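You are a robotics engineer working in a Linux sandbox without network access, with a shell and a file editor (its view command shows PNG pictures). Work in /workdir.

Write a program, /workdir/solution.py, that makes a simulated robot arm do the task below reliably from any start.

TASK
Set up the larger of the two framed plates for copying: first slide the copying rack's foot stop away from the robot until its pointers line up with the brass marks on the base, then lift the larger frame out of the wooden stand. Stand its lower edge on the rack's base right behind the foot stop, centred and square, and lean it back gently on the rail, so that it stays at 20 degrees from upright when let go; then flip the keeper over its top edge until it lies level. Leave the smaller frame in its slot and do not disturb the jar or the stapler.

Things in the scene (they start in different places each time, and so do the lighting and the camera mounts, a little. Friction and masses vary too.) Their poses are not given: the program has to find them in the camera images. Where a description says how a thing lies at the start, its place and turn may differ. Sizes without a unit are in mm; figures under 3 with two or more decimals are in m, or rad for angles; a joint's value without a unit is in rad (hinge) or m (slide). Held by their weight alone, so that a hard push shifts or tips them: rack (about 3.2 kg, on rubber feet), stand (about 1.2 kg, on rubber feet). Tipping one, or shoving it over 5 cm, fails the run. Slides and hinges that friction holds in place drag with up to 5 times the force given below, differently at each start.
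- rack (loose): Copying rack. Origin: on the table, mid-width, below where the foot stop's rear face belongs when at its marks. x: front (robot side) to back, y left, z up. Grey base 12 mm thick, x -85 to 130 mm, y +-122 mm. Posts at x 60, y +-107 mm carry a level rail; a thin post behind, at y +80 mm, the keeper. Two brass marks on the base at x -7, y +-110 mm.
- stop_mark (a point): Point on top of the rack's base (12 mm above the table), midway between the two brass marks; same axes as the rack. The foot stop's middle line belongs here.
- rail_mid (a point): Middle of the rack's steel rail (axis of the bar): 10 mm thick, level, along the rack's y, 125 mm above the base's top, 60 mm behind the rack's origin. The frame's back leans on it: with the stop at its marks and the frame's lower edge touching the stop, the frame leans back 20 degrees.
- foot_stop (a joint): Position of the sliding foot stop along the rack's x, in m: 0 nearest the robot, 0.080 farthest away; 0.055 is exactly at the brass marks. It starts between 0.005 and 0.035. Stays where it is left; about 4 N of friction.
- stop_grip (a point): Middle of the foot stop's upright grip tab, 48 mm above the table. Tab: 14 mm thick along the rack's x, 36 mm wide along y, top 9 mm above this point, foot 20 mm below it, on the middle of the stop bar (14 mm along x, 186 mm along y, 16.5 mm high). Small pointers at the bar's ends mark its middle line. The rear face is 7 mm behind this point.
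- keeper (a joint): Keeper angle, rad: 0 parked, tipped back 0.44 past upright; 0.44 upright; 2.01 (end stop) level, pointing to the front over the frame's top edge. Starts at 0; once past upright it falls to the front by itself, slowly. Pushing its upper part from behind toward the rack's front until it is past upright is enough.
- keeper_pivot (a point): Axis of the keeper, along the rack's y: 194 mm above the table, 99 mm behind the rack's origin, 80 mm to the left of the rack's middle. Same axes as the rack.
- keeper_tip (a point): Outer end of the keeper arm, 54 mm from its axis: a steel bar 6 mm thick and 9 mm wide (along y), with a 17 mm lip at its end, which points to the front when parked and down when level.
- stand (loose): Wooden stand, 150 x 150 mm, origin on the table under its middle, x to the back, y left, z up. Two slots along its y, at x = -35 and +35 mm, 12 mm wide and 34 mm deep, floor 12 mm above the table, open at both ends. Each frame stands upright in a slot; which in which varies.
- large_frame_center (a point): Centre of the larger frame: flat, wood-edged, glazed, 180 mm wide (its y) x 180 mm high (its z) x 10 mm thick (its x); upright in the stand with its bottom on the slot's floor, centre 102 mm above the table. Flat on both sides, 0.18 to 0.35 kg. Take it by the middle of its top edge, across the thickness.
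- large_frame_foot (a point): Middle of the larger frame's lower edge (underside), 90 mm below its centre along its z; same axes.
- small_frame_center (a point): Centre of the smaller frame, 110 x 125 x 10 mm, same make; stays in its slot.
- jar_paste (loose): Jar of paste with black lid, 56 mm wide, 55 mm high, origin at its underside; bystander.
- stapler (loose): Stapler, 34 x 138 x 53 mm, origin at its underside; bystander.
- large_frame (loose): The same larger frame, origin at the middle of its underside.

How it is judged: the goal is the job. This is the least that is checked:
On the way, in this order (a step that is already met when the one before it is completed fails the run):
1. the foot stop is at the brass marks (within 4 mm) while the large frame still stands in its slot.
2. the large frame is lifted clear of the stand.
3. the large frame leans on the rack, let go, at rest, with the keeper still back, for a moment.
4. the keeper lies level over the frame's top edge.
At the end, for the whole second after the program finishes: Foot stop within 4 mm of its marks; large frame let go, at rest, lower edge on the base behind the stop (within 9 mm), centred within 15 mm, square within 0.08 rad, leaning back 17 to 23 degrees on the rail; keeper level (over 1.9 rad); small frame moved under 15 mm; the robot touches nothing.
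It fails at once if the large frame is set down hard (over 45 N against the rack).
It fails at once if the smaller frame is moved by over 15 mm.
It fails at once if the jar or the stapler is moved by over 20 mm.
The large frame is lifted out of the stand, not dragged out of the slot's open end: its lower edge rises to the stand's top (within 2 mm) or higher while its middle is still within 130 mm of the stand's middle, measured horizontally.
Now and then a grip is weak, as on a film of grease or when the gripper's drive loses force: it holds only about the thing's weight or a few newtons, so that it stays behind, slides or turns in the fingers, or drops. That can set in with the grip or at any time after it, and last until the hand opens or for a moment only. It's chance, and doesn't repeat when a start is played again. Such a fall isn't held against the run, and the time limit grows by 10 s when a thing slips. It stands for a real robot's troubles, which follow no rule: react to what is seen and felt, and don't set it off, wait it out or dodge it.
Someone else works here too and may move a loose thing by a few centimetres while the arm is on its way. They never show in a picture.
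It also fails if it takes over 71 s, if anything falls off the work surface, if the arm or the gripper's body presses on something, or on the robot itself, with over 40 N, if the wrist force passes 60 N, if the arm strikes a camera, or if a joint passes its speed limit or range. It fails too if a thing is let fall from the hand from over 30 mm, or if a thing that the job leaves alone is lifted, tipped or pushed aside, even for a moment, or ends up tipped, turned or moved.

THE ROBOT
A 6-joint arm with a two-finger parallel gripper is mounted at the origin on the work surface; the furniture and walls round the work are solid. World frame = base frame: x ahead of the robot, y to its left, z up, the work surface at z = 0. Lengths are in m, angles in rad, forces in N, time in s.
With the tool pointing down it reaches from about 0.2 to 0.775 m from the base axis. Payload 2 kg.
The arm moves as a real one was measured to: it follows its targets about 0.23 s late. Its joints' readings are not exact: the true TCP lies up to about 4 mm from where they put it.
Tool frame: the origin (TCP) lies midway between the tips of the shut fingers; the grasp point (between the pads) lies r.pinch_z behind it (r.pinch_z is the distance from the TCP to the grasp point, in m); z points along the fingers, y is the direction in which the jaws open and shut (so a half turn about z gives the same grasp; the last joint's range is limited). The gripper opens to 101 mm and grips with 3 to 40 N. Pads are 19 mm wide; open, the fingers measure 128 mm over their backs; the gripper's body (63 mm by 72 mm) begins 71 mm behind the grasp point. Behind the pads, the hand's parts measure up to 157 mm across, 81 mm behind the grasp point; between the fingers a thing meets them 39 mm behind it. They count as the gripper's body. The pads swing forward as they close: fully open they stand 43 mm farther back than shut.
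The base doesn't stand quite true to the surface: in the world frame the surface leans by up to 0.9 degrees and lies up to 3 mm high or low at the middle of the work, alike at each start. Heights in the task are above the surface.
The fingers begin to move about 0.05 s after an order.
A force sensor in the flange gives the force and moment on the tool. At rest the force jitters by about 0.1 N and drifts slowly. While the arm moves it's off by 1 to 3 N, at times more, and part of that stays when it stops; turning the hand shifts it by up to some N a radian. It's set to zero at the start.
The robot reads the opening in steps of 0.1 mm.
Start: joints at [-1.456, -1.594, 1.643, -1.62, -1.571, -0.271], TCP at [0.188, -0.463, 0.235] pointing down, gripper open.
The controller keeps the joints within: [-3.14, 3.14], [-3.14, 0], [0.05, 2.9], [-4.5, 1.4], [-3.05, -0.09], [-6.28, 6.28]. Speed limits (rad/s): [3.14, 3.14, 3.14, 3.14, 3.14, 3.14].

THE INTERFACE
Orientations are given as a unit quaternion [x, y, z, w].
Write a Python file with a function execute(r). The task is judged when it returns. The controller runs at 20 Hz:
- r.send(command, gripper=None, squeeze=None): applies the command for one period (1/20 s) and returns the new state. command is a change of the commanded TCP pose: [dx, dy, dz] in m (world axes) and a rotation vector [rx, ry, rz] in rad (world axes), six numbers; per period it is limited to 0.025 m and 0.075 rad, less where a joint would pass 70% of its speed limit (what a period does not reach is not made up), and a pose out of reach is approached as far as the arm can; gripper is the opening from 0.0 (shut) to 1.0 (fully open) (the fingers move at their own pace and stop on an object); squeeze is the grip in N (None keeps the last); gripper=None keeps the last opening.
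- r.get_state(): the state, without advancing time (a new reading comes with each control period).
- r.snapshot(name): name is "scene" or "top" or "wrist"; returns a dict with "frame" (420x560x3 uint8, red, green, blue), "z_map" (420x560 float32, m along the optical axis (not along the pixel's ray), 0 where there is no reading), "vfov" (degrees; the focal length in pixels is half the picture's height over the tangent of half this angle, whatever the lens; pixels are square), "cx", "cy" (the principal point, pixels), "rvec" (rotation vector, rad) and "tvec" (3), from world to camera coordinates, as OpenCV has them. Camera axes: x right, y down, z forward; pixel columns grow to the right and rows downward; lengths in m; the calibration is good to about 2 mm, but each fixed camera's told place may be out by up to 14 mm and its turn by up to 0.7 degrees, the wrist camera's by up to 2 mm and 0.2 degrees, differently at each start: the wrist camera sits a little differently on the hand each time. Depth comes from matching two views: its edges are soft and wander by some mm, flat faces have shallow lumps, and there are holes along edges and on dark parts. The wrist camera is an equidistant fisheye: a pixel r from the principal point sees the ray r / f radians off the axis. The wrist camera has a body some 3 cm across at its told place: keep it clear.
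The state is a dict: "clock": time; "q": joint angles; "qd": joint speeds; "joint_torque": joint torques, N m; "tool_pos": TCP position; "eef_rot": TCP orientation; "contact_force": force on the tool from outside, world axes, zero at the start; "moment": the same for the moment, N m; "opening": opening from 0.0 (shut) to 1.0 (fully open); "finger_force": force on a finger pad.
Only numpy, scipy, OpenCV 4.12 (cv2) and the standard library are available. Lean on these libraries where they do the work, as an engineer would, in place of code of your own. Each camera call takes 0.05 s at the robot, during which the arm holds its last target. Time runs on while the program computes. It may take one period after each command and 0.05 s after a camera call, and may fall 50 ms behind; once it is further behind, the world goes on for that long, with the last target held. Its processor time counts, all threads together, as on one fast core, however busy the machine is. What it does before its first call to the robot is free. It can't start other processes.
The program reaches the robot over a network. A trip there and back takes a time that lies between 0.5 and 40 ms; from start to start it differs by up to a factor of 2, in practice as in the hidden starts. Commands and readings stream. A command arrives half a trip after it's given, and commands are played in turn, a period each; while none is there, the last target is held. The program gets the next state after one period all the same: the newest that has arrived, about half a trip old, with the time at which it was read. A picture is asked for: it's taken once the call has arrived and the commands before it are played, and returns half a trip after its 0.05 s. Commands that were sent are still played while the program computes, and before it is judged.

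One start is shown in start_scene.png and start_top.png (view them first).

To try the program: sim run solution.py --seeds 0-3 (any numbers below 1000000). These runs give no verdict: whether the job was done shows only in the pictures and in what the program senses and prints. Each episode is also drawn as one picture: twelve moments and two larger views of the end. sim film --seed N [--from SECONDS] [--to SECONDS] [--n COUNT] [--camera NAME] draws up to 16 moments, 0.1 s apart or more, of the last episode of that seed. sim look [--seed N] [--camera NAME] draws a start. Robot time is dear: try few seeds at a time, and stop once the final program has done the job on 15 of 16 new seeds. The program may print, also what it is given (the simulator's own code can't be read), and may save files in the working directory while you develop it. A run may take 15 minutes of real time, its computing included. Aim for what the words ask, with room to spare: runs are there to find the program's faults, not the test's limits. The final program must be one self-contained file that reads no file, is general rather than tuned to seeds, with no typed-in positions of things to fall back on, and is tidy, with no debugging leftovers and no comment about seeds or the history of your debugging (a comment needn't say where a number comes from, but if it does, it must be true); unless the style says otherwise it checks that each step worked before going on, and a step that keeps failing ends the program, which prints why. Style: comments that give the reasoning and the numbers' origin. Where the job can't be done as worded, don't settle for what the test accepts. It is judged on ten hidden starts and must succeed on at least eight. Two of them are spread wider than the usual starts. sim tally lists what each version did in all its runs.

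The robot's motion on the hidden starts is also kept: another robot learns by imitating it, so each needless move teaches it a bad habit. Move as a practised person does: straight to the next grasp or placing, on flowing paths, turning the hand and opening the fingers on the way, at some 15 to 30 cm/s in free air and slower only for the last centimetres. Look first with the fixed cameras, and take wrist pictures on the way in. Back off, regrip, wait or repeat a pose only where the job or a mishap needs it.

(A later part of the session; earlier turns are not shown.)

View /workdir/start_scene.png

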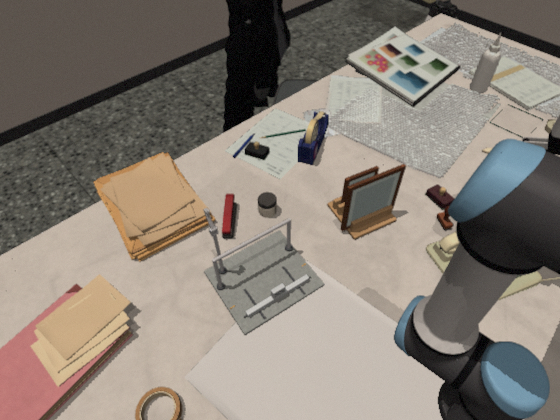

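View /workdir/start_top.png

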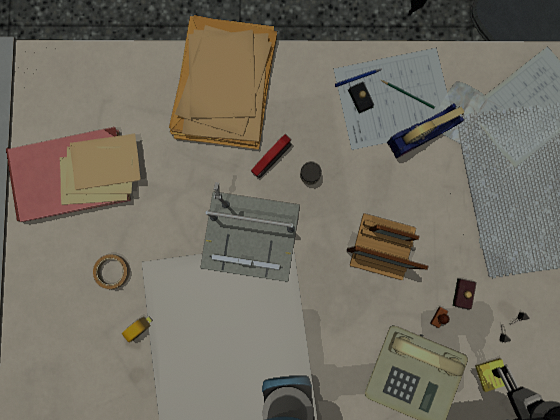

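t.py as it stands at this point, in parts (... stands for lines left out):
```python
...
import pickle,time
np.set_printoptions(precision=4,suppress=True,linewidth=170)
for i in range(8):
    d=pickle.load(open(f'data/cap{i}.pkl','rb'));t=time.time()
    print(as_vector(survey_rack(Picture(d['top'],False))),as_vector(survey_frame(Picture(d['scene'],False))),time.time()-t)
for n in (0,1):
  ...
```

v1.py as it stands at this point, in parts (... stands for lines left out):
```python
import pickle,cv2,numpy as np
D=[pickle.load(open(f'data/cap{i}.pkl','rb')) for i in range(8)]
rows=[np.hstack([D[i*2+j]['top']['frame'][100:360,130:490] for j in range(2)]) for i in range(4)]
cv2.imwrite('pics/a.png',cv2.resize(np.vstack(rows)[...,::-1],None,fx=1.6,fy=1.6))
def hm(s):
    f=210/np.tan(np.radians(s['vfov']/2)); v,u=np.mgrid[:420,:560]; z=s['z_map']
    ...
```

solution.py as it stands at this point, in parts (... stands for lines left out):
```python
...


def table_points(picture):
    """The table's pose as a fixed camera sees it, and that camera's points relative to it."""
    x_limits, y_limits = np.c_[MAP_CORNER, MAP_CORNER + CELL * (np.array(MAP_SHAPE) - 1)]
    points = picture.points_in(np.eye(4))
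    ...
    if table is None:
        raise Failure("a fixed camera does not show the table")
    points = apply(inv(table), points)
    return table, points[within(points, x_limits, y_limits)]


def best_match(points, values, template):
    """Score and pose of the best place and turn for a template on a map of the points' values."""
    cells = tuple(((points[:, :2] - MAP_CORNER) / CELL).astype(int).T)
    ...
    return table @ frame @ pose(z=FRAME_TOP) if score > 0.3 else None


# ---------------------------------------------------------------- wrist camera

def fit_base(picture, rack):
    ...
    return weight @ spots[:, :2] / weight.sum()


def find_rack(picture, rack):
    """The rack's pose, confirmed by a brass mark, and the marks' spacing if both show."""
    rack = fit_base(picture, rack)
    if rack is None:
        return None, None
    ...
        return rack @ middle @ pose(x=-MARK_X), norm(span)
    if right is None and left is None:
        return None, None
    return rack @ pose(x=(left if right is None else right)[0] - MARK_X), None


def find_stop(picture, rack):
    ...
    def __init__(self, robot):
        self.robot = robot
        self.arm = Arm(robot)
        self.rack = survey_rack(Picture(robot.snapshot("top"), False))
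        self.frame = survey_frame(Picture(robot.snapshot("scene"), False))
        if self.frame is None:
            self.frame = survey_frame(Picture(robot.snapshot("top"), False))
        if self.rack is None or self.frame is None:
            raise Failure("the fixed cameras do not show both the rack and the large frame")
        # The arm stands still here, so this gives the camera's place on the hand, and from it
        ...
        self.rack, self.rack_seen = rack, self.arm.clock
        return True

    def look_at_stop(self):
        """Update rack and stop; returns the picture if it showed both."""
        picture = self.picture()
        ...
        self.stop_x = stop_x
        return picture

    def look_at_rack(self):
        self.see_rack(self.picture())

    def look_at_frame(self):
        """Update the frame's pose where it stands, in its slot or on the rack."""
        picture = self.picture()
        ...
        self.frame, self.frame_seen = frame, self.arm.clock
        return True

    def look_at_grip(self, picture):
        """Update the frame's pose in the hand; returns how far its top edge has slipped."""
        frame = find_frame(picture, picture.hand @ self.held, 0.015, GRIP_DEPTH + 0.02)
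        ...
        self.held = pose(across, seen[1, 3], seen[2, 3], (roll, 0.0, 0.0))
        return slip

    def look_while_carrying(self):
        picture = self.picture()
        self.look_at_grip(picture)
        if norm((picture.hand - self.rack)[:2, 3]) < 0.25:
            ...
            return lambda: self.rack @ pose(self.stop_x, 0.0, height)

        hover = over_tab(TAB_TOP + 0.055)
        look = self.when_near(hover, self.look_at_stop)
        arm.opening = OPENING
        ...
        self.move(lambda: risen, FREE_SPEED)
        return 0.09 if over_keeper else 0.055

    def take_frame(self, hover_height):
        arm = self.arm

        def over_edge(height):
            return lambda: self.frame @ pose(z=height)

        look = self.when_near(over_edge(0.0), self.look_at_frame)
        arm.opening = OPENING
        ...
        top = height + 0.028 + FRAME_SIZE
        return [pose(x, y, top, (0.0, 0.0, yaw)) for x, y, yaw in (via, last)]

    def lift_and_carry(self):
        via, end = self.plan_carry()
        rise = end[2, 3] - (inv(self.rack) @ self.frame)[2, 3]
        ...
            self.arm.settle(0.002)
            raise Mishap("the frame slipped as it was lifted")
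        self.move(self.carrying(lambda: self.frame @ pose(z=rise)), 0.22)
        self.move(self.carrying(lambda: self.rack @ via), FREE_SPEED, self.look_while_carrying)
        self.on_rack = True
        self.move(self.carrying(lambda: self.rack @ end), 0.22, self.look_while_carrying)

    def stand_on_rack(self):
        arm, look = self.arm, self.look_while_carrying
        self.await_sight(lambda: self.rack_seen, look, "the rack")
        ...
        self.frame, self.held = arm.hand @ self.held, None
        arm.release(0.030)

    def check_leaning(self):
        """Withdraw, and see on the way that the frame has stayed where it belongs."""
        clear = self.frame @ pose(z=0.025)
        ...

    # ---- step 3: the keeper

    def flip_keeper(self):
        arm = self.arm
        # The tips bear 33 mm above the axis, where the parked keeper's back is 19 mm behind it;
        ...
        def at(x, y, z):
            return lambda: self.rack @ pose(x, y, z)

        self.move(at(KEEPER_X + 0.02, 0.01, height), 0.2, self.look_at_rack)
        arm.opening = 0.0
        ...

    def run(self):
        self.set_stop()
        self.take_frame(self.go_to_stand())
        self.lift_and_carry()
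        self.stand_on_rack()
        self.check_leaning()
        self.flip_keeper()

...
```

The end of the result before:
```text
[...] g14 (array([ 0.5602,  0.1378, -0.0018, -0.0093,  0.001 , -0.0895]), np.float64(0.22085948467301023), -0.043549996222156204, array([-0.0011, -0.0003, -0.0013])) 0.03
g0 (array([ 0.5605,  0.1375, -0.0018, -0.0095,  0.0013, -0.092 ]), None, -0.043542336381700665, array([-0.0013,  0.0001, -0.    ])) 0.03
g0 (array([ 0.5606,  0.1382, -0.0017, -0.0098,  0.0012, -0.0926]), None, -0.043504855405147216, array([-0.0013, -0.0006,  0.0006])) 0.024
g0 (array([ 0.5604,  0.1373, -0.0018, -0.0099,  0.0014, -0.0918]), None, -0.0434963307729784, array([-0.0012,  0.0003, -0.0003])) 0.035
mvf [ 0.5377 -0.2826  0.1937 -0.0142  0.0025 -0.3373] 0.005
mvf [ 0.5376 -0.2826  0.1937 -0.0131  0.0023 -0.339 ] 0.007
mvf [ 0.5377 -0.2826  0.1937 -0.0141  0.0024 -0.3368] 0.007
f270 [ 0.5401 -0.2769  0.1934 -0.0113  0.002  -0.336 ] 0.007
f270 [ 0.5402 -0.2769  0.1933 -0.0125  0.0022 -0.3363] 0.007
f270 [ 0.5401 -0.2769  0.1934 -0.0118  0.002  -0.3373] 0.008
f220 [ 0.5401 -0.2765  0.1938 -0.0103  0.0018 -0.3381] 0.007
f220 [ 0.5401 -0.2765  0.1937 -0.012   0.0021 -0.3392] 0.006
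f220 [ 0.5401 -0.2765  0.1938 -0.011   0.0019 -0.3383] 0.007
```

```bash
cd /workdir; python3 - <<'E'
s=open('solution.py').read()
a=s.index('def best_match');b=s.index('# ---------------------------------------------------------------- wrist camera')
s=s[:a]+'''def chart(points, values):
    """The points' values summed into a map of the table."""
    sums = np.zeros(MAP_SHAPE, np.float32)
    np.add.at(sums, tuple(((points[:, :2] - MAP_CORNER) / CELL).astype(int).T), values)
    return sums


def best_match(chart, template):
    """Score and pose of the best place and turn for a template on a map of the table."""
    x, y = np.mgrid[-40:41, -40:41] * CELL
    matches = []
    for yaw in np.arange(-0.75, 0.76, 0.05):  # both things roughly face the robot
        kernel = template(*unturned(x, y, yaw)).astype(np.float32)
        scores = cv2.filter2D(chart, -1, kernel, borderType=cv2.BORDER_CONSTANT)
        _, score, _, (column, row) = cv2.minMaxLoc(scores)
        matches.append((score, *(MAP_CORNER + CELL * (np.array([row, column]) + 0.5)), yaw))
    score, x, y, yaw = max(matches)
    return score, pose(x, y, 0.0, (0.0, 0.0, yaw))


def survey_rack(points):
    """The rack is the one plate of its size 12 mm above the table."""
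    def template(x, y):
        distance = outside_base(x, y)
        plate, border = distance < 0, (distance > 0) & (distance < 0.025)
        return plate / plate.sum() - border / border.sum()

    likeness = np.exp(-((points[:, 2] - BASE_TOP) / 0.006) ** 2)
    total, count = (cv2.blur(chart(points, values), (3, 3)) for values in (likeness, 1.0))
    score, rack = best_match(total / (count + 0.01), template)
    return rack if score > 0.15 else None


def survey_frame(points):
    """The large frame is the one long upright sheet that stands higher than the rail."""
    def template(x, y):
        sheet = np.exp(-(x / CELL) ** 2) * (abs(y) < FRAME_SIZE / 2)
        return sheet / sheet.sum()

    points = points[(points[:, 2] > RAIL_Z + 0.013) & (points[:, 2] < FRAME_TOP + 0.01)]
    score, frame = best_match(np.minimum(chart(points, 1.0), 1), template)
    return frame @ pose(z=FRAME_TOP) if score > 0.25 else None


'''+s[b:]
s=s.replace('''"""The table's pose as a fixed camera sees it, and that camera's points relative to it."""''','''"""A fixed camera's points, levelled so that z is the height above the table."""''')
s=s.replace("return table, points[within(points, x_limits, y_limits)]","return points[within(points, x_limits, y_limits)]")
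a=s.index('        self.rack = survey_rack(Pic');b=s.index('        if self.rack is None or')
s=s[:a]+'''        top, scene = (table_points(Picture(robot.snapshot(name), False)) for name in ("top", "scene"))
        self.rack = survey_rack(np.vstack([top, scene]))
        # The scene camera sees the frame's face; from the top it may be edge on.
        self.frame = survey_frame(scene)
        if self.frame is None:
            self.frame = survey_frame(top)
'''+s[b:]
s=s.replace('''def find_rack(picture, rack):
    """The rack's pose, confirmed by a brass mark, and the marks' spacing if both show."""
    rack = fit_base(picture, rack)''','''def find_rack(picture, expected):
    """The rack's pose, confirmed by a brass mark, and the marks' spacing if both show."""
    rack = fit_base(picture, expected)''')
s=s.replace('''    return rack @ pose(x=(left if right is None else right)[0] - MARK_X), None
''','''    # The outline gives the turn to about 0.015 rad: within that, what was known is better.
    yaw = turn_of(inv(rack) @ expected)[2]
    mark = left if right is None else right
    rack = rack @ pose(*mark, 0.0, (0.0, 0.0, yaw if abs(yaw) < 0.015 else 0.0))
    return rack @ pose(-MARK_X, -np.copysign(MARK_Y, mark[1])), None
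''')
open('solution.py','w').write(s)
E
cat > t.py <<'E'
from solution import *
import pickle,time
np.set_printoptions(precision=3,suppress=True,linewidth=170)
import solution
bm=best_match
def b2(*a):
    r=bm(*a);print(round(r[0],2),end=' ');return r
solution.best_match=b2
for i in range(8):
    d=pickle.load(open(f'data/cap{i}.pkl','rb'));t=time.time()
    T,S=(table_points(Picture(d[k],False)) for k in('top','scene'))
    print(as_vector(survey_rack(np.vstack([T,S])))[[0,1,5]],as_vector(survey_frame(S))[[0,1,5]],time.time()-t)
E
python3 t.py
cat > dbg.py <<'E'
import sys,pickle,os,time,traceback,importlib
sys.path.insert(0,'/workdir')
import numpy as np, solution as S
np.set_printoptions(precision=1,suppress=True,linewidth=200)
class Px:
    def __init__(s,r):s.r=r;s.log=[];s.pics=[];s.pinch_z=r.pinch_z
    def get_state(s):return s.r.get_state()
    def send(s,c,g=None,q=None):
        st=s.r.send(c,g,q);s.log.append((np.array(c),g,q,st));return st
    def snapshot(s,n):
        p=s.r.snapshot(n);p=dict(p);p['name']=n;p['t']=s.r.get_state()['clock'];s.pics.append(p);return p
def v(M):return S.as_vector(M)*1000
def execute(r):
    p=Px(r);ev=[];J=[None]
    def wrap(name,quiet):
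        f=getattr(S.Job,name)
        def g(self,*a,**k):
            J[0]=self
            if not quiet:ev.append(f'{self.arm.clock:.2f} > {name}');print(ev[-1])
            o=f(self,*a,**k)
            if quiet:
                t=self.arm.clock
                ev.append(f"{t:.2f} #{len(p.pics)-1} {name} hand {v(S.inv(self.rack)@self.arm.hand)[:3]} "+(f"rack{'*' if self.rack_seen==t else '-'} {v(self.rack)} stop {self.stop_x*1000:.1f}" if name!='look_at_frame' and name!='look_at_grip' else '')+(f" frame{'*' if self.frame_seen==t else '-'} {v(S.inv(self.rack)@self.frame)}" if name=='look_at_frame' else '')+(f" held {v(self.held)}" if name=='look_at_grip' else ''))
            return o
        setattr(S.Job,name,g)
    if not hasattr(S,'_w'):
      for n in('set_stop','take_frame','lift_and_carry','stand_on_rack','check_leaning','flip_keeper','back_off'):wrap(n,False)
      for n in('look_at_stop','look_at_rack','look_at_frame','look_at_grip','look_while_carrying'):wrap(n,True)
    try:
        if hasattr(S,'HOOK'):S.HOOK(p)
        S.execute(p)
    except Exception:traceback.print_exc(file=sys.stdout)
    p.snapshot('scene');p.snapshot('top')
    j=J[0];name='%d_%d'%(j.rack[0,3]*1000,j.rack[1,3]*1000);print('saved',name,'scale',np.median(j.depth_scales).round(4))
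    pickle.dump(dict(log=p.log,pics=p.pics,ev=ev,rack=j.rack,frame=j.frame,mount=j.mount,scale=np.median(j.depth_scales),stop=j.stop_x),open(f'/workdir/data/r{name}.pkl','wb'))
    open(f'/workdir/data/r{name}.txt','w').write('\n'.join(ev)+'\n')
E
sim run dbg.py --seeds 0; cat data/r*.txt
```

```text
0.44 0.74 [ 0.583 -0.163 -0.15 ] [ 0.617  0.218 -0.05 ] 0.16885805130004883
0.43 0.66 [0.497 0.102 0.15 ] [ 0.438 -0.158 -0.1  ] 0.16146349906921387
0.45 0.71 [ 0.552 -0.233 -0.15 ] [ 0.528  0.227 -0.1  ] 0.15475821495056152
0.47 0.66 [0.438 0.242 0.   ] [ 0.422 -0.298 -0.2  ] 0.14571857452392578
0.48 0.77 [ 0.562 -0.193 -0.15 ] [0.568 0.297 0.1  ] 0.11656045913696289
0.43 0.74 [ 0.557  0.142 -0.1  ] [ 0.542 -0.283 -0.3  ] 0.11806416511535645
0.47 0.69 [ 0.532 -0.243 -0.05 ] [ 0.663  0.193 -0.1  ] 0.13145899772644043
0.38 0.5 [ 0.492  0.152 -0.1  ] [ 0.518 -0.253  0.05 ] 0.14413070678710938
seed 0: ran (22.23 s, 0.2 s of it while the program computed)
  peaks (forces smoothed over 0.04 s; joint_speed as a share of its limit): {'wrist_N': 22.83, 'joint_speed': 0.33}
  printed:
    0.00 > set_stop
    7.13 > take_frame
    10.44 > lift_and_carry
    13.40 > stand_on_rack
    16.70 > check_leaning
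    17.20 > flip_keeper
    saved 561_-230 scale 1.0102
seed 0 drawn, picture: /workdir/pics/film_11_0.png
1 run
0.00 > set_stop
1.27 #3 look_at_stop hand [-189.5 -159.4  225.8] rack* [ 558.  -234.     9.   -11.    -0.5 -190.7] stop -42.4
1.62 #4 look_at_stop hand [-135.1 -100.   229.2] rack* [ 559.1 -233.1    8.8  -12.1   -2.2 -190.7] stop -41.6
1.98 #5 look_at_stop hand [-96.9 -57.2 213.4] rack* [ 559.5 -232.3    8.4  -11.5   -2.3 -190.7] stop -41.2
2.38 #6 look_at_stop hand [-64.5 -24.2 157. ] rack* [ 559.9 -232.7    7.6  -12.2   -1.5 -195.8] stop -41.2
2.83 #7 look_at_stop hand [-43.2  -2.8 100.9] rack* [ 560.7 -231.6    4.1  -11.3   -1.8 -195.3] stop -41.5
3.83 #8 look_at_stop hand [-40.7   0.2  39.8] rack* [ 560.3 -231.8    4.3  -11.2   -1.8 -195.3] stop -41.4
5.18 #9 look_at_stop hand [-7.1  0.1 39.8] rack* [ 560.4 -231.6    4.   -11.7   -2.8 -195.3] stop -8.0
5.98 #10 look_at_stop hand [-6.5  0.1 39.8] rack* [ 560.4 -231.6    4.   -11.7   -2.9 -195.3] stop -7.3
6.43 #11 look_at_stop hand [-6.   0.1 41.8] rack* [ 560.3 -231.6    4.1  -11.    -2.5 -195.3] stop -7.3
7.13 > take_frame
8.13 #12 look_at_frame hand [-66.6 231.2 236.4]  frame- [-120.6  441.9  193.1   10.8    3.1   95.3]
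8.49 #13 look_at_frame hand [-87.1 312.1 240.9]  frame- [-120.6  441.9  193.1   10.8    3.1   95.3]
8.79 #14 look_at_frame hand [-103.7  378.3  244.6]  frame* [-106.1  448.7  193.     0.     0.    99.9]
9.19 #15 look_at_frame hand [-116.5  436.3  239.5]  frame* [-106.9  450.9  192.8    0.     0.   112.1]
9.59 #16 look_at_frame hand [-109.5  447.8  200.2]  frame* [-107.2  450.3  192.9    0.     0.   107.8]
10.44 > lift_and_carry
10.99 #17 look_at_grip hand [-107.2  450.3  188.5]  held [-0.6 -1.2 33.3  0.   0.   0. ]
11.39 #18 look_at_grip hand [-104.6  441.   225.2]  held [-0.5 -0.3 33.3  0.   0.   0. ]
11.39 #18 look_while_carrying hand [-104.6  441.   225.2] rack- [ 560.3 -231.6    4.1  -11.    -2.5 -195.3] stop -7.3
11.79 #19 look_at_grip hand [-87.4 369.3 231.2]  held [-1.1 -0.4 33.2  0.   0.   0. ]
11.79 #19 look_while_carrying hand [-87.4 369.3 231.2] rack- [ 560.3 -231.6    4.1  -11.    -2.5 -195.3] stop -7.3
12.19 #20 look_at_grip hand [-66.6 278.7 231.4]  held [-0.9 -1.2 33.4  0.   0.   0. ]
12.19 #20 look_while_carrying hand [-66.6 278.7 231.4] rack- [ 560.3 -231.6    4.1  -11.    -2.5 -195.3] stop -7.3
12.55 #21 look_at_grip hand [-51.3 211.  231.5]  held [-0.7 -1.1 33.4  0.   0.   0. ]
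12.55 #21 look_while_carrying hand [-51.3 211.  231.5] rack- [ 560.3 -231.6    4.1  -11.    -2.5 -195.3] stop -7.3
12.95 #22 look_at_grip hand [-34.7 138.  231.4]  held [-0.9 -0.2 33.3  0.   0.   0. ]
12.95 #22 look_while_carrying hand [-34.7 138.  231.4] rack- [ 560.3 -231.6    4.1  -11.    -2.5 -195.3] stop -7.3
13.30 #23 look_at_grip hand [-20.   73.1 231.5]  held [-0.8 -1.1 33.3  0.   0.   0. ]
13.30 #23 look_while_carrying hand [-21.1  72.7 231. ] rack* [ 561.3 -231.5    4.6  -11.6   -2.2 -195.3] stop -7.3
13.40 > stand_on_rack
13.70 #24 look_at_grip hand [ -2.1  11.8 230.1]  held [-0.9 -0.3 33.5  0.   0.   0. ]
13.70 #24 look_while_carrying hand [ -2.1  12.3 230.4] rack* [ 561.3 -231.9    4.3  -11.3   -2.7 -195.3] stop -7.3
14.05 #25 look_at_grip hand [ 32.1   1.4 223.2]  held [-0.5 -1.2 33.3  0.   0.   0. ]
14.05 #25 look_while_carrying hand [ 32.2   0.9 223.9] rack* [ 561.2 -231.5    3.6  -12.1   -2.3 -195.3] stop -7.3
14.50 #26 look_at_grip hand [ 53.    0.2 199.1]  held [-0.5 -1.2 33.3  0.   0.   0. ]
14.50 #26 look_while_carrying hand [ 53.2   0.2 199.5] rack* [ 561.1 -231.3    3.3  -11.9   -2.5 -195.3] stop -7.3
16.70 > check_leaning
17.20 #27 look_at_frame hand [ 61.9   0.7 174.8]  frame* [ 64.7   1.4 184.    4.  321.7  -2.4]
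17.20 > flip_keeper
17.55 #28 look_at_rack hand [ 75.2   0.6 204.4] rack* [ 560.9 -231.     2.9  -12.3   -2.6 -195.3] stop -7.3
17.91 #29 look_at_rack hand [103.    6.8 219.4] rack* [ 561.1 -231.1    3.   -11.2   -2.8 -195.6] stop -7.3
18.31 #30 look_at_rack hand [140.3  31.9 227.1] rack* [ 560.9 -230.8    2.4  -11.1   -3.5 -195.2] stop -7.3
```

View /workdir/pics/film_11_0.png

```bash
cd /workdir; cat > lg.py <<'E'
import sys,pickle
from solution import *
np.set_printoptions(precision=1,suppress=True,linewidth=200)
d=pickle.load(open(sys.argv[1],'rb'));a,b=float(sys.argv[2]),float(sys.argv[3]);k=int(sys.argv[4]) if len(sys.argv)>4 else 1
for c,g,q,s in d['log'][::k]:
    if a<=s['clock']<=b:
        H=pose(*s['tool_pos'],(Rotation.from_quat(s['eef_rot'])*TOOL_AXES.inv()).as_rotvec())
        print(f"{s['clock']:.2f}",as_vector(inv(d['rack'])@H)*1000,'F',d['rack'][:3,:3].T@s['contact_force'],f"gap {s['opening']*101:.1f} ff {s['finger_force']:.1f} cmd {g*101:.0f} {q} v {norm(c[:3])*20000:.0f}")
E
cat > mp.py <<'E'
import sys,pickle,cv2,numpy as np
d=pickle.load(open(sys.argv[1],'rb'));o=[]
for i in map(int,sys.argv[2].split(',')):
    im=d['pics'][i]['frame'][...,::-1].copy();cv2.putText(im,'%d %.2f'%(i,d['pics'][i]['t']),(5,15),0,.5,(0,255,255));o.append(im)
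while len(o)%3:o.append(o[0]*0)
cv2.imwrite('pics/a.png',cv2.resize(np.vstack([np.hstack(o[i:i+3]) for i in range(0,len(o),3)]),None,fx=1.15,fy=1.15))
E
python3 lg.py data/r561_-230.pkl 3 7 2;python3 lg.py data/r561_-230.pkl 9.8 11.5 2; python3 lg.py data/r561_-230.pkl 14.4 17.3;python3 lg.py data/r561_-230.pkl 18 23 3; python3 mp.py data/r561_-230.pkl 10,17,22,26,27,30,31,-3,-2
```

View /workdir/pics/a.png

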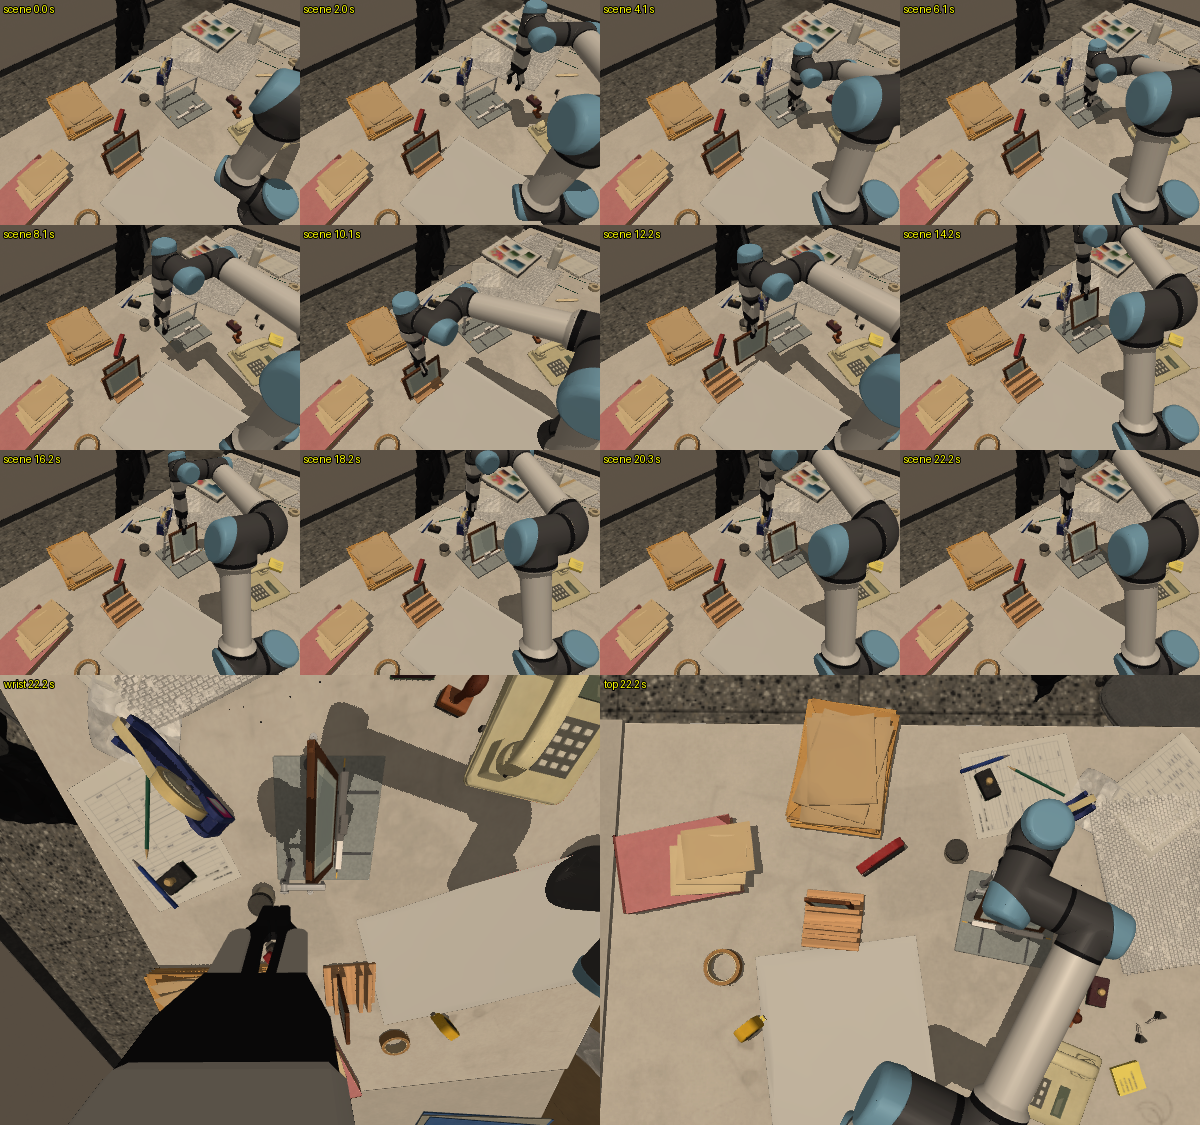

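```text
3.03 [-42.4  -2.4  79.9  -1.    1.2   1.3] F [ 3.4 -1.3  1.1] gap 42.0 ff 0.0 cmd 42 30.0 v 82
3.13 [-42.2  -2.2  71.   -1.1   1.2   0.6] F [ 2.5 -0.8 -0.2] gap 42.0 ff 0.0 cmd 42 30.0 v 80
3.23 [-42.1  -1.9  62.7  -1.1   1.2   0.3] F [ 3.2 -1.2 -0.4] gap 42.0 ff 0.0 cmd 42 30.0 v 62
3.33 [-42.   -1.6  55.   -0.9   1.1   0.2] F [ 3.  -1.1 -0.5] gap 42.0 ff 0.0 cmd 42 30.0 v 35
3.43 [-42.   -1.3  48.6  -0.6   1.3   0.2] F [ 2.5 -0.7  0.4] gap 42.0 ff 0.0 cmd 42 30.0 v 8
3.53 [-42.   -1.1  44.3  -0.5   1.3   0.2] F [ 3.  -0.2 -0.8] gap 42.0 ff 0.0 cmd 0 40.0 v 0
3.63 [-42.   -1.   42.   -0.4   1.3   0.2] F [ 2.3 -1.1 -1.1] gap 30.6 ff 0.0 cmd 0 40.0 v 0
3.73 [-42.   -1.   41.   -0.4   1.2   0.2] F [ 2.7 -0.7 -0.4] gap 17.8 ff 0.0 cmd 0 40.0 v 0
3.83 [-41.6  -1.   41.1  -0.8  -0.2   0.3] F [ 1.   0.7 10.2] gap 12.4 ff 35.3 cmd 0 40.0 v 0
3.98 [-41.5  -1.   41.1  -1.   -0.4   0.4] F [-0.6  1.2 12.8] gap 12.4 ff 35.7 cmd 0 40.0 v 20
4.08 [-41.3  -1.   41.   -1.    0.4   0.4] F [-7.4  1.8 18.1] gap 12.4 ff 36.5 cmd 0 40.0 v 40
4.18 [-40.   -1.   41.   -1.    1.3   0.3] F [-9.5  1.9 18.8] gap 12.4 ff 36.6 cmd 0 40.0 v 60
4.28 [-36.7  -1.   41.   -1.    1.4   0.3] F [-9.8  2.5 18.3] gap 12.4 ff 36.5 cmd 0 40.0 v 60
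4.38 [-32.1  -0.9  40.9  -0.9   1.7   0.3] F [-11.    2.7  17. ] gap 12.4 ff 36.4 cmd 0 40.0 v 60
4.48 [-26.8  -0.9  40.8  -0.8   1.8   0.3] F [-10.2   3.   16.5] gap 12.4 ff 36.3 cmd 0 40.0 v 56
4.58 [-21.2  -0.9  40.8  -0.7   1.9   0.3] F [-9.6  2.6 16. ] gap 12.4 ff 36.2 cmd 0 40.0 v 36
4.68 [-16.1  -0.9  40.8  -0.7   1.9   0.4] F [-10.1   1.4  16.5] gap 12.4 ff 36.2 cmd 0 40.0 v 16
4.78 [-12.1  -0.9  40.8  -0.7   1.8   0.4] F [-9.8  2.3 16.1] gap 12.4 ff 36.2 cmd 0 40.0 v 0
4.88 [-9.7 -0.9 40.8 -0.7  1.8  0.4] F [-9.4  2.4 16.5] gap 12.4 ff 36.2 cmd 0 40.0 v 0
4.98 [-8.6 -0.8 40.8 -0.7  1.8  0.4] F [-9.3  2.8 16. ] gap 12.4 ff 36.2 cmd 0 40.0 v 0
5.08 [-8.  -0.9 40.8 -0.7  1.8  0.4] F [-9.5  2.4 16.1] gap 12.4 ff 36.2 cmd 0 40.0 v 0
5.18 [-7.8 -0.9 40.8 -0.7  1.8  0.4] F [-9.5  2.4 15.8] gap 12.4 ff 36.2 cmd 0 40.0 v 0
5.33 [-7.7 -0.9 40.8 -0.7  1.8  0.4] F [-9.7  2.2 16.2] gap 12.4 ff 36.2 cmd 0 40.0 v 1
5.43 [-7.6 -0.9 40.8 -0.7  1.8  0.3] F [-9.7  2.6 15.8] gap 12.4 ff 36.2 cmd 0 40.0 v 1
5.53 [-7.5 -0.9 40.8 -0.7  1.8  0.3] F [-9.5  2.2 15.8] gap 12.4 ff 36.2 cmd 0 40.0 v 1
5.63 [-7.4 -0.9 40.8 -0.7  1.8  0.4] F [-9.8  2.3 16.1] gap 12.4 ff 36.2 cmd 0 40.0 v 0
5.73 [-7.3 -0.9 40.8 -0.7  1.8  0.3] F [-9.4  2.3 16.4] gap 12.4 ff 36.2 cmd 0 40.0 v 0
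5.83 [-7.3 -0.9 40.8 -0.7  1.8  0.3] F [-9.6  2.4 15.8] gap 12.4 ff 36.2 cmd 0 40.0 v 0
5.93 [-7.3 -0.9 40.8 -0.7  1.8  0.3] F [-9.6  2.7 15.8] gap 12.4 ff 36.2 cmd 0 40.0 v 0
6.08 [-7.2 -0.9 40.8 -0.7  1.8  0.4] F [-9.5  2.5 15.9] gap 12.4 ff 36.2 cmd 34 40.0 v 0
6.18 [-6.8 -0.9 40.3 -0.5  0.9  0.3] F [ 2.4 -0.8  0.1] gap 23.7 ff 0.0 cmd 34 40.0 v 0
6.28 [-6.8 -0.9 40.2 -0.4  1.1  0.3] F [ 2.  -0.9 -0.5] gap 33.9 ff 0.0 cmd 34 40.0 v 47
6.38 [-6.9 -0.9 41.4 -0.3  1.3  0.3] F [ 2.6 -0.9 -0.6] gap 34.0 ff 0.0 cmd 34 40.0 v 93
6.53 [-6.8 -0.9 48.4 -0.4  1.3  0.3] F [ 2.1 -1.7 -0.1] gap 34.0 ff 0.0 cmd 34 40.0 v 159
6.63 [-6.9 -0.6 55.4 -0.3  1.5  0.2] F [ 2.5 -0.9 -1. ] gap 34.0 ff 0.0 cmd 34 40.0 v 202
6.73 [-7.4  1.1 67.1 -0.2  1.7  0.1] F [ 2.7 -1.8 -0.6] gap 34.0 ff 0.0 cmd 34 40.0 v 247
6.83 [-8.4  5.  83.7 -0.2  1.6  0.1] F [ 3.6 -1.8 -0.3] gap 34.0 ff 0.0 cmd 34 40.0 v 270
6.93 [-10.2  11.6 104.3  -0.2   1.4   0.1] F [ 2.7 -0.8  0.5] gap 34.0 ff 0.0 cmd 34 40.0 v 270
9.89 [-108.1  449.5  173.7    0.2    0.6  110.4] F [ 1.2 -0.8 -0.2] gap 42.0 ff 0.0 cmd 42 40.0 v 30
9.99 [-108.1  449.5  167.4   -0.     0.7  109.9] F [ 1.3  0.3 -0.7] gap 42.0 ff 0.0 cmd 42 40.0 v 0
10.09 [-108.1  449.4  163.5   -0.1    0.7  109. ] F [ 2.4 -0.2  0.2] gap 42.0 ff 0.0 cmd 0 30.0 v 0
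10.19 [-108.1  449.4  161.5   -0.1    0.6  108.6] F [2.4 0.3 0.3] gap 30.6 ff 0.0 cmd 0 30.0 v 0
10.29 [-108.2  449.3  160.7   -0.1    0.5  108.3] F [ 2.5 -0.8  0. ] gap 17.8 ff 0.0 cmd 0 30.0 v 0
10.39 [-108.   449.4  160.5    0.1   -0.3  108.2] F [ 2.9 -0.3  3.4] gap 9.2 ff 27.3 cmd 0 30.0 v 0
10.49 [-107.9  449.4  160.5    0.2   -0.5  108.1] F [ 2.1 -1.   4.5] gap 9.2 ff 27.4 cmd 0 30.0 v 23
10.59 [-108.1  449.3  160.7    0.     0.1  108.1] F [ 2.7 -0.1 -2.2] gap 9.2 ff 26.3 cmd 0 30.0 v 70
10.69 [-108.4  449.2  162.5   -0.4    1.6  108.1] F [ 3.  -0.5 -3.3] gap 9.2 ff 26.1 cmd 0 30.0 v 117
10.79 [-108.4  449.2  168.2   -0.5    1.7  108.2] F [ 1.  -2.  -4.1] gap 9.2 ff 26.1 cmd 0 30.0 v 140
10.89 [-108.3  449.3  177.7   -0.5    1.7  108.1] F [ 3.  -1.  -4.1] gap 9.2 ff 26.1 cmd 0 30.0 v 140
10.99 [-108.1  449.3  189.6   -0.4    1.5  108.1] F [ 2.1 -0.6 -4.5] gap 9.2 ff 26.1 cmd 0 30.0 v 118
11.14 [-108.   449.4  207.3   -0.2    0.8  108.1] F [ 1.  -0.8 -3.2] gap 9.2 ff 26.1 cmd 0 30.0 v 89
11.24 [-107.8  448.7  216.4   -0.2    1.   108. ] F [ 1.8  0.6 -3.9] gap 9.2 ff 26.1 cmd 0 30.0 v 135
11.34 [-106.7  444.5  223.8   -0.1    0.9  107.1] F [ 1.5  0.9 -3.8] gap 9.2 ff 26.1 cmd 0 30.0 v 221
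11.49 [-102.2  426.5  229.7   -0.2    1.   102.8] F [ 1.9 -0.2 -5.6] gap 9.2 ff 26.1 cmd 0 30.0 v 270
14.40 [ 53.5  -0.4 207.8  -0.1 238.    0.2] F [ 3.8 -1.8 -3.9] gap 9.2 ff 26.1 cmd 0 30.0 v 100
14.45 [ 53.5  -0.3 203.9  -0.1 242.4   0.2] F [ 2.6 -0.6 -4.3] gap 9.2 ff 26.1 cmd 0 30.0 v 92
14.50 [ 53.1  -0.2 199.8  -0.3 245.3   0.2] F [ 2.9  0.1 -3.1] gap 9.6 ff 15.0 cmd 0 12.0 v 84
14.60 [ 51.7   0.1 191.5  -0.4 248.7   0.2] F [ 2.4 -0.2 -4.3] gap 9.6 ff 15.0 cmd 0 12.0 v 75
14.65 [ 50.9   0.2 188.1  -0.5 249.7   0.2] F [ 2.4 -1.1 -4. ] gap 9.6 ff 15.0 cmd 0 12.0 v 67
14.70 [ 50.2   0.3 184.9  -0.6 250.1   0.1] F [ 2.7 -0.7 -4.3] gap 9.6 ff 15.0 cmd 0 12.0 v 59
14.75 [ 49.4   0.4 181.8  -0.7 250.3   0.2] F [ 2.5 -1.1 -3.8] gap 9.6 ff 15.0 cmd 0 12.0 v 50
14.80 [ 48.7   0.5 178.8  -0.7 250.6   0.1] F [ 2.5 -0.9 -3.5] gap 9.6 ff 15.0 cmd 0 12.0 v 50
14.85 [ 47.9   0.6 175.8  -0.8 250.8   0.2] F [ 2.1 -0.9 -4.4] gap 9.6 ff 15.0 cmd 0 12.0 v 46
14.90 [ 47.2   0.7 173.1  -0.8 250.8   0.2] F [ 2.  -1.3 -4.4] gap 9.6 ff 15.0 cmd 0 12.0 v 38
14.95 [ 46.5   0.7 170.5  -0.8 250.9   0.2] F [ 2.2 -1.  -4.3] gap 9.6 ff 15.0 cmd 0 12.0 v 30
15.00 [ 45.9   0.7 168.1  -0.8 251.    0.2] F [ 2.1 -1.1 -4.5] gap 9.6 ff 15.0 cmd 0 12.0 v 21
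15.05 [ 45.3   0.8 166.   -0.7 251.    0.2] F [ 2.3 -1.3 -3.4] gap 9.6 ff 15.0 cmd 0 12.0 v 13
15.10 [ 44.8   0.8 164.2  -0.7 251.    0.2] F [ 2.2 -0.  -3.5] gap 9.6 ff 15.0 cmd 0 12.0 v 5
15.15 [ 44.4   0.8 162.7  -0.7 251.    0.2] F [ 1.5 -0.6 -4.2] gap 9.6 ff 15.0 cmd 0 12.0 v 2
15.20 [ 44.1   0.8 161.5  -0.7 251.    0.2] F [ 2.4 -1.2 -4. ] gap 9.6 ff 15.0 cmd 0 12.0 v 4
15.25 [ 43.9   0.8 160.8  -0.7 250.9   0.2] F [ 2.6 -0.5 -3.8] gap 9.6 ff 15.0 cmd 0 12.0 v 6
15.30 [ 43.7   0.8 160.1  -0.7 250.9   0.2] F [ 2.6 -0.9 -4.1] gap 9.6 ff 15.0 cmd 0 12.0 v 8
15.35 [ 43.6   0.8 159.6  -0.7 250.9   0.2] F [ 2.7 -1.2 -4. ] gap 9.6 ff 15.0 cmd 0 12.0 v 10
15.40 [ 43.5   0.8 159.1  -0.7 250.8   0.2] F [ 2.5 -0.9 -3.8] gap 9.6 ff 15.0 cmd 0 12.0 v 12
15.45 [ 43.4   0.8 158.6  -0.7 250.8   0.2] F [ 2.8 -0.4 -3.7] gap 9.6 ff 15.0 cmd 0 12.0 v 12
15.50 [ 43.4   0.8 158.2  -0.7 250.8   0.2] F [ 2.7 -1.1 -3.8] gap 9.6 ff 15.0 cmd 0 12.0 v 12
15.55 [ 43.3   0.8 157.7  -0.7 250.8   0.2] F [ 2.5 -1.5 -4.3] gap 9.6 ff 15.0 cmd 0 12.0 v 12
15.60 [ 43.3   0.8 157.1  -0.8 250.8   0.2] F [ 2.9 -1.4 -3.8] gap 9.6 ff 15.0 cmd 0 12.0 v 12
15.65 [ 43.2   0.8 156.6  -0.7 250.8   0.1] F [ 3.3 -1.2 -4.1] gap 9.6 ff 15.0 cmd 0 12.0 v 12
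15.70 [ 43.1   0.8 156.   -0.7 250.8   0.2] F [ 2.7 -0.6 -3.8] gap 9.6 ff 15.0 cmd 0 12.0 v 12
15.75 [ 43.1   0.8 155.4  -0.7 250.7   0.1] F [ 3.5 -0.2 -1.7] gap 9.6 ff 15.5 cmd 0 12.0 v 12
15.80 [ 43.3   0.8 155.2  -1.  249.9   0.1] F [3.9 0.7 4.6] gap 9.6 ff 16.4 cmd 0 12.0 v 12
15.85 [ 43.4   0.8 155.   -1.3 249.    0.2] F [4.4 1.  9.7] gap 9.6 ff 17.1 cmd 0 12.0 v 54
15.90 [ 43.5   0.8 155.   -1.5 248.5   0.2] F [4.2 0.9 9.8] gap 9.6 ff 17.1 cmd 0 12.0 v 13
15.95 [ 43.5   0.9 155.1  -1.5 249.4   0.3] F [3.5 1.1 6.7] gap 9.6 ff 16.7 cmd 0 12.0 v 19
16.00 [ 43.7   0.9 155.1  -1.3 251.3   0.2] F [3.2 0.7 4.6] gap 9.6 ff 16.4 cmd 0 12.0 v 26
16.05 [ 44.1   0.9 155.   -1.2 254.7   0.2] F [2.8 0.1 2.5] gap 9.6 ff 16.1 cmd 0 12.0 v 33
16.10 [ 44.7   0.9 154.9  -1.  259.6   0.2] F [3.1 0.6 1.3] gap 9.6 ff 15.9 cmd 0 12.0 v 38
16.15 [ 45.6   0.9 154.6  -0.9 266.4   0.1] F [ 2.5  0.1 -1. ] gap 9.6 ff 15.6 cmd 0 12.0 v 32
16.20 [ 46.8   0.9 154.3  -0.8 274.6   0.1] F [ 2.3 -0.6 -1.7] gap 9.6 ff 15.5 cmd 0 12.0 v 25
16.25 [ 48.1   0.9 154.   -0.8 283.7   0.1] F [ 2.6 -0.6 -1.2] gap 9.6 ff 15.5 cmd 0 12.0 v 19
16.30 [ 49.4   0.9 153.6  -0.7 292.7   0.1] F [ 2.5 -0.7 -1.6] gap 9.6 ff 15.5 cmd 0 12.0 v 13
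16.35 [ 50.7   0.8 153.3  -0.7 301.2   0.1] F [ 2.3 -0.5 -1. ] gap 9.6 ff 15.5 cmd 0 12.0 v 6
16.40 [ 51.7   0.9 153.   -0.7 308.6   0.1] F [ 1.6 -0.8 -0.9] gap 9.6 ff 15.6 cmd 0 12.0 v 0
16.45 [ 52.6   0.9 152.7  -0.7 314.5   0.1] F [ 2.  -0.3 -1. ] gap 9.6 ff 15.6 cmd 0 12.0 v 0
16.50 [ 53.2   0.9 152.6  -0.8 318.8   0.1] F [ 2.8  0.4 -0.5] gap 9.6 ff 15.7 cmd 0 12.0 v 0
16.55 [ 53.6   0.9 152.4  -0.8 321.9   0.1] F [ 2.3  0.4 -0.5] gap 9.6 ff 15.7 cmd 0 12.0 v 0
16.60 [ 53.9   0.9 152.3  -0.8 324.1   0.2] F [ 2.5 -0.1 -0.5] gap 9.6 ff 15.7 cmd 30 12.0 v 0
16.65 [ 54.1   0.9 152.3  -0.9 325.7   0.2] F [ 2.1 -0.6 -0.9] gap 14.7 ff 0.0 cmd 30 12.0 v 0
16.70 [ 54.2   0.8 152.2  -0.9 326.6   0.1] F [ 2.  -0.5 -1. ] gap 21.0 ff 0.0 cmd 30 12.0 v 0
16.75 [ 54.3   0.8 152.2  -0.9 327.2   0.1] F [ 1.8 -0.3 -0.9] gap 27.3 ff 0.0 cmd 30 12.0 v 23
16.80 [ 54.3   0.8 152.3  -0.9 327.7   0.1] F [ 2.2 -0.5 -1. ] gap 29.9 ff 0.0 cmd 30 12.0 v 47
16.85 [ 54.4   0.8 152.6  -0.9 328.    0.1] F [ 2.1 -0.5 -1. ] gap 29.9 ff 0.0 cmd 30 12.0 v 70
16.90 [ 54.7   0.8 153.4  -0.9 328.2   0.1] F [ 2.9 -0.4 -1.3] gap 29.9 ff 0.0 cmd 30 12.0 v 93
16.95 [ 55.2   0.8 154.9  -0.8 328.3   0.1] F [ 2.4 -1.3 -1.8] gap 29.9 ff 0.0 cmd 30 12.0 v 117
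17.00 [ 55.9   0.8 157.2  -0.7 328.1   0.1] F [ 2.2 -1.  -1.5] gap 29.9 ff 0.0 cmd 30 12.0 v 140
17.05 [ 56.9   0.7 160.5  -0.8 327.9   0.1] F [ 2.8 -1.2 -1.1] gap 29.9 ff 0.0 cmd 30 12.0 v 140
17.10 [ 58.3   0.6 164.7  -0.8 327.4   0.1] F [ 2.9 -0.3 -0.8] gap 29.9 ff 0.0 cmd 30 12.0 v 140
17.15 [ 59.9   0.4 169.6  -0.8 326.8   0.1] F [ 1.6 -0.1 -0.7] gap 29.9 ff 0.0 cmd 30 12.0 v 124
17.20 [ 61.7   0.3 175.1  -0.8 326.    0.1] F [ 2.9 -1.4 -1.8] gap 29.9 ff 0.0 cmd 30 12.0 v 101
17.30 [ 65.3   0.  186.1  -0.9 324.2   0.1] F [ 1.3 -0.7 -0.8] gap 29.9 ff 0.0 cmd 30 12.0 v 92
18.01 [112.2  10.3 222.7  -1.3  65.   -0.4] F [ 1.5 -0.2 -0.8] gap 5.9 ff 0.0 cmd 0 12.0 v 152
18.16 [125.1  18.4 225.6  -1.6  22.3  -0.3] F [ 1.5 -1.8 -1.1] gap -0.0 ff 0.0 cmd 0 12.0 v 151
18.31 [139.7  31.9 226.7  -1.2   6.7  -0.2] F [ 2.9 -1.5  0.5] gap -0.0 ff 0.0 cmd 0 12.0 v 119
18.51 [151.3  51.4 226.8  -0.5   1.3   0. ] F [ 2.4 -1.  -0.3] gap -0.0 ff 0.0 cmd 0 12.0 v 95
18.66 [153.   65.4 226.7  -0.2   0.2   0.2] F [ 3.3 -0.6 -0.9] gap -0.0 ff 0.0 cmd 0 12.0 v 60
18.81 [149.4  75.  226.6  -0.1  -0.3   0.5] F [3.5 0.8 0.4] gap -0.0 ff 0.0 cmd 0 12.0 v 73
18.96 [141.5  78.5 226.6  -0.1  -0.5   0.5] F [ 3.3 -0.3 -0.1] gap -0.0 ff 0.0 cmd 0 12.0 v 73
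19.11 [131.4  79.5 226.7  -0.1  -0.8   0.4] F [ 3.  -1.3  0.3] gap -0.0 ff 0.1 cmd 0 12.0 v 80
19.26 [120.1  79.8 226.7  -0.1  -0.8   0.3] F [ 2.  -0.9  0. ] gap -0.0 ff 0.1 cmd 0 12.0 v 53
19.41 [109.8  79.9 226.7  -0.1  -0.8   0.3] F [ 2.8 -1.  -0.7] gap -0.0 ff 0.1 cmd 0 12.0 v 13
19.56 [103.6  80.  226.6  -0.1  -0.7   0.3] F [ 3.4 -0.7  0. ] gap -0.0 ff 0.0 cmd 0 12.0 v 0
19.71 [101.3  80.  226.9  -0.   -0.5   0.3] F [ 2.7 -0.7  0.1] gap -0.0 ff 0.0 cmd 0 12.0 v 70
19.86 [100.6  80.  231.7   0.   -0.2   0.3] F [ 2.5 -1.3 -1.3] gap -0.0 ff 0.0 cmd 0 12.0 v 140
20.01 [100.5  80.  244.6   0.   -0.2   0.4] F [ 2.6 -0.4 -1.5] gap -0.0 ff 0.0 cmd 0 12.0 v 113
20.16 [100.7  79.9 261.6  -0.1  -0.8   0.3] F [ 3.1 -2.   0.1] gap -0.0 ff 0.0 cmd 0 12.0 v 43
20.36 [100.6  79.9 276.2  -0.2  -1.1   0.3] F [ 2.2 -1.1 -0.4] gap -0.0 ff 0.0 cmd 0 12.0 v 0
20.56 [100.4  80.  280.5  -0.1  -0.8   0.3] F [ 3.1 -0.7 -0.5] gap -0.0 ff 0.0 cmd 0 12.0 v 0
```

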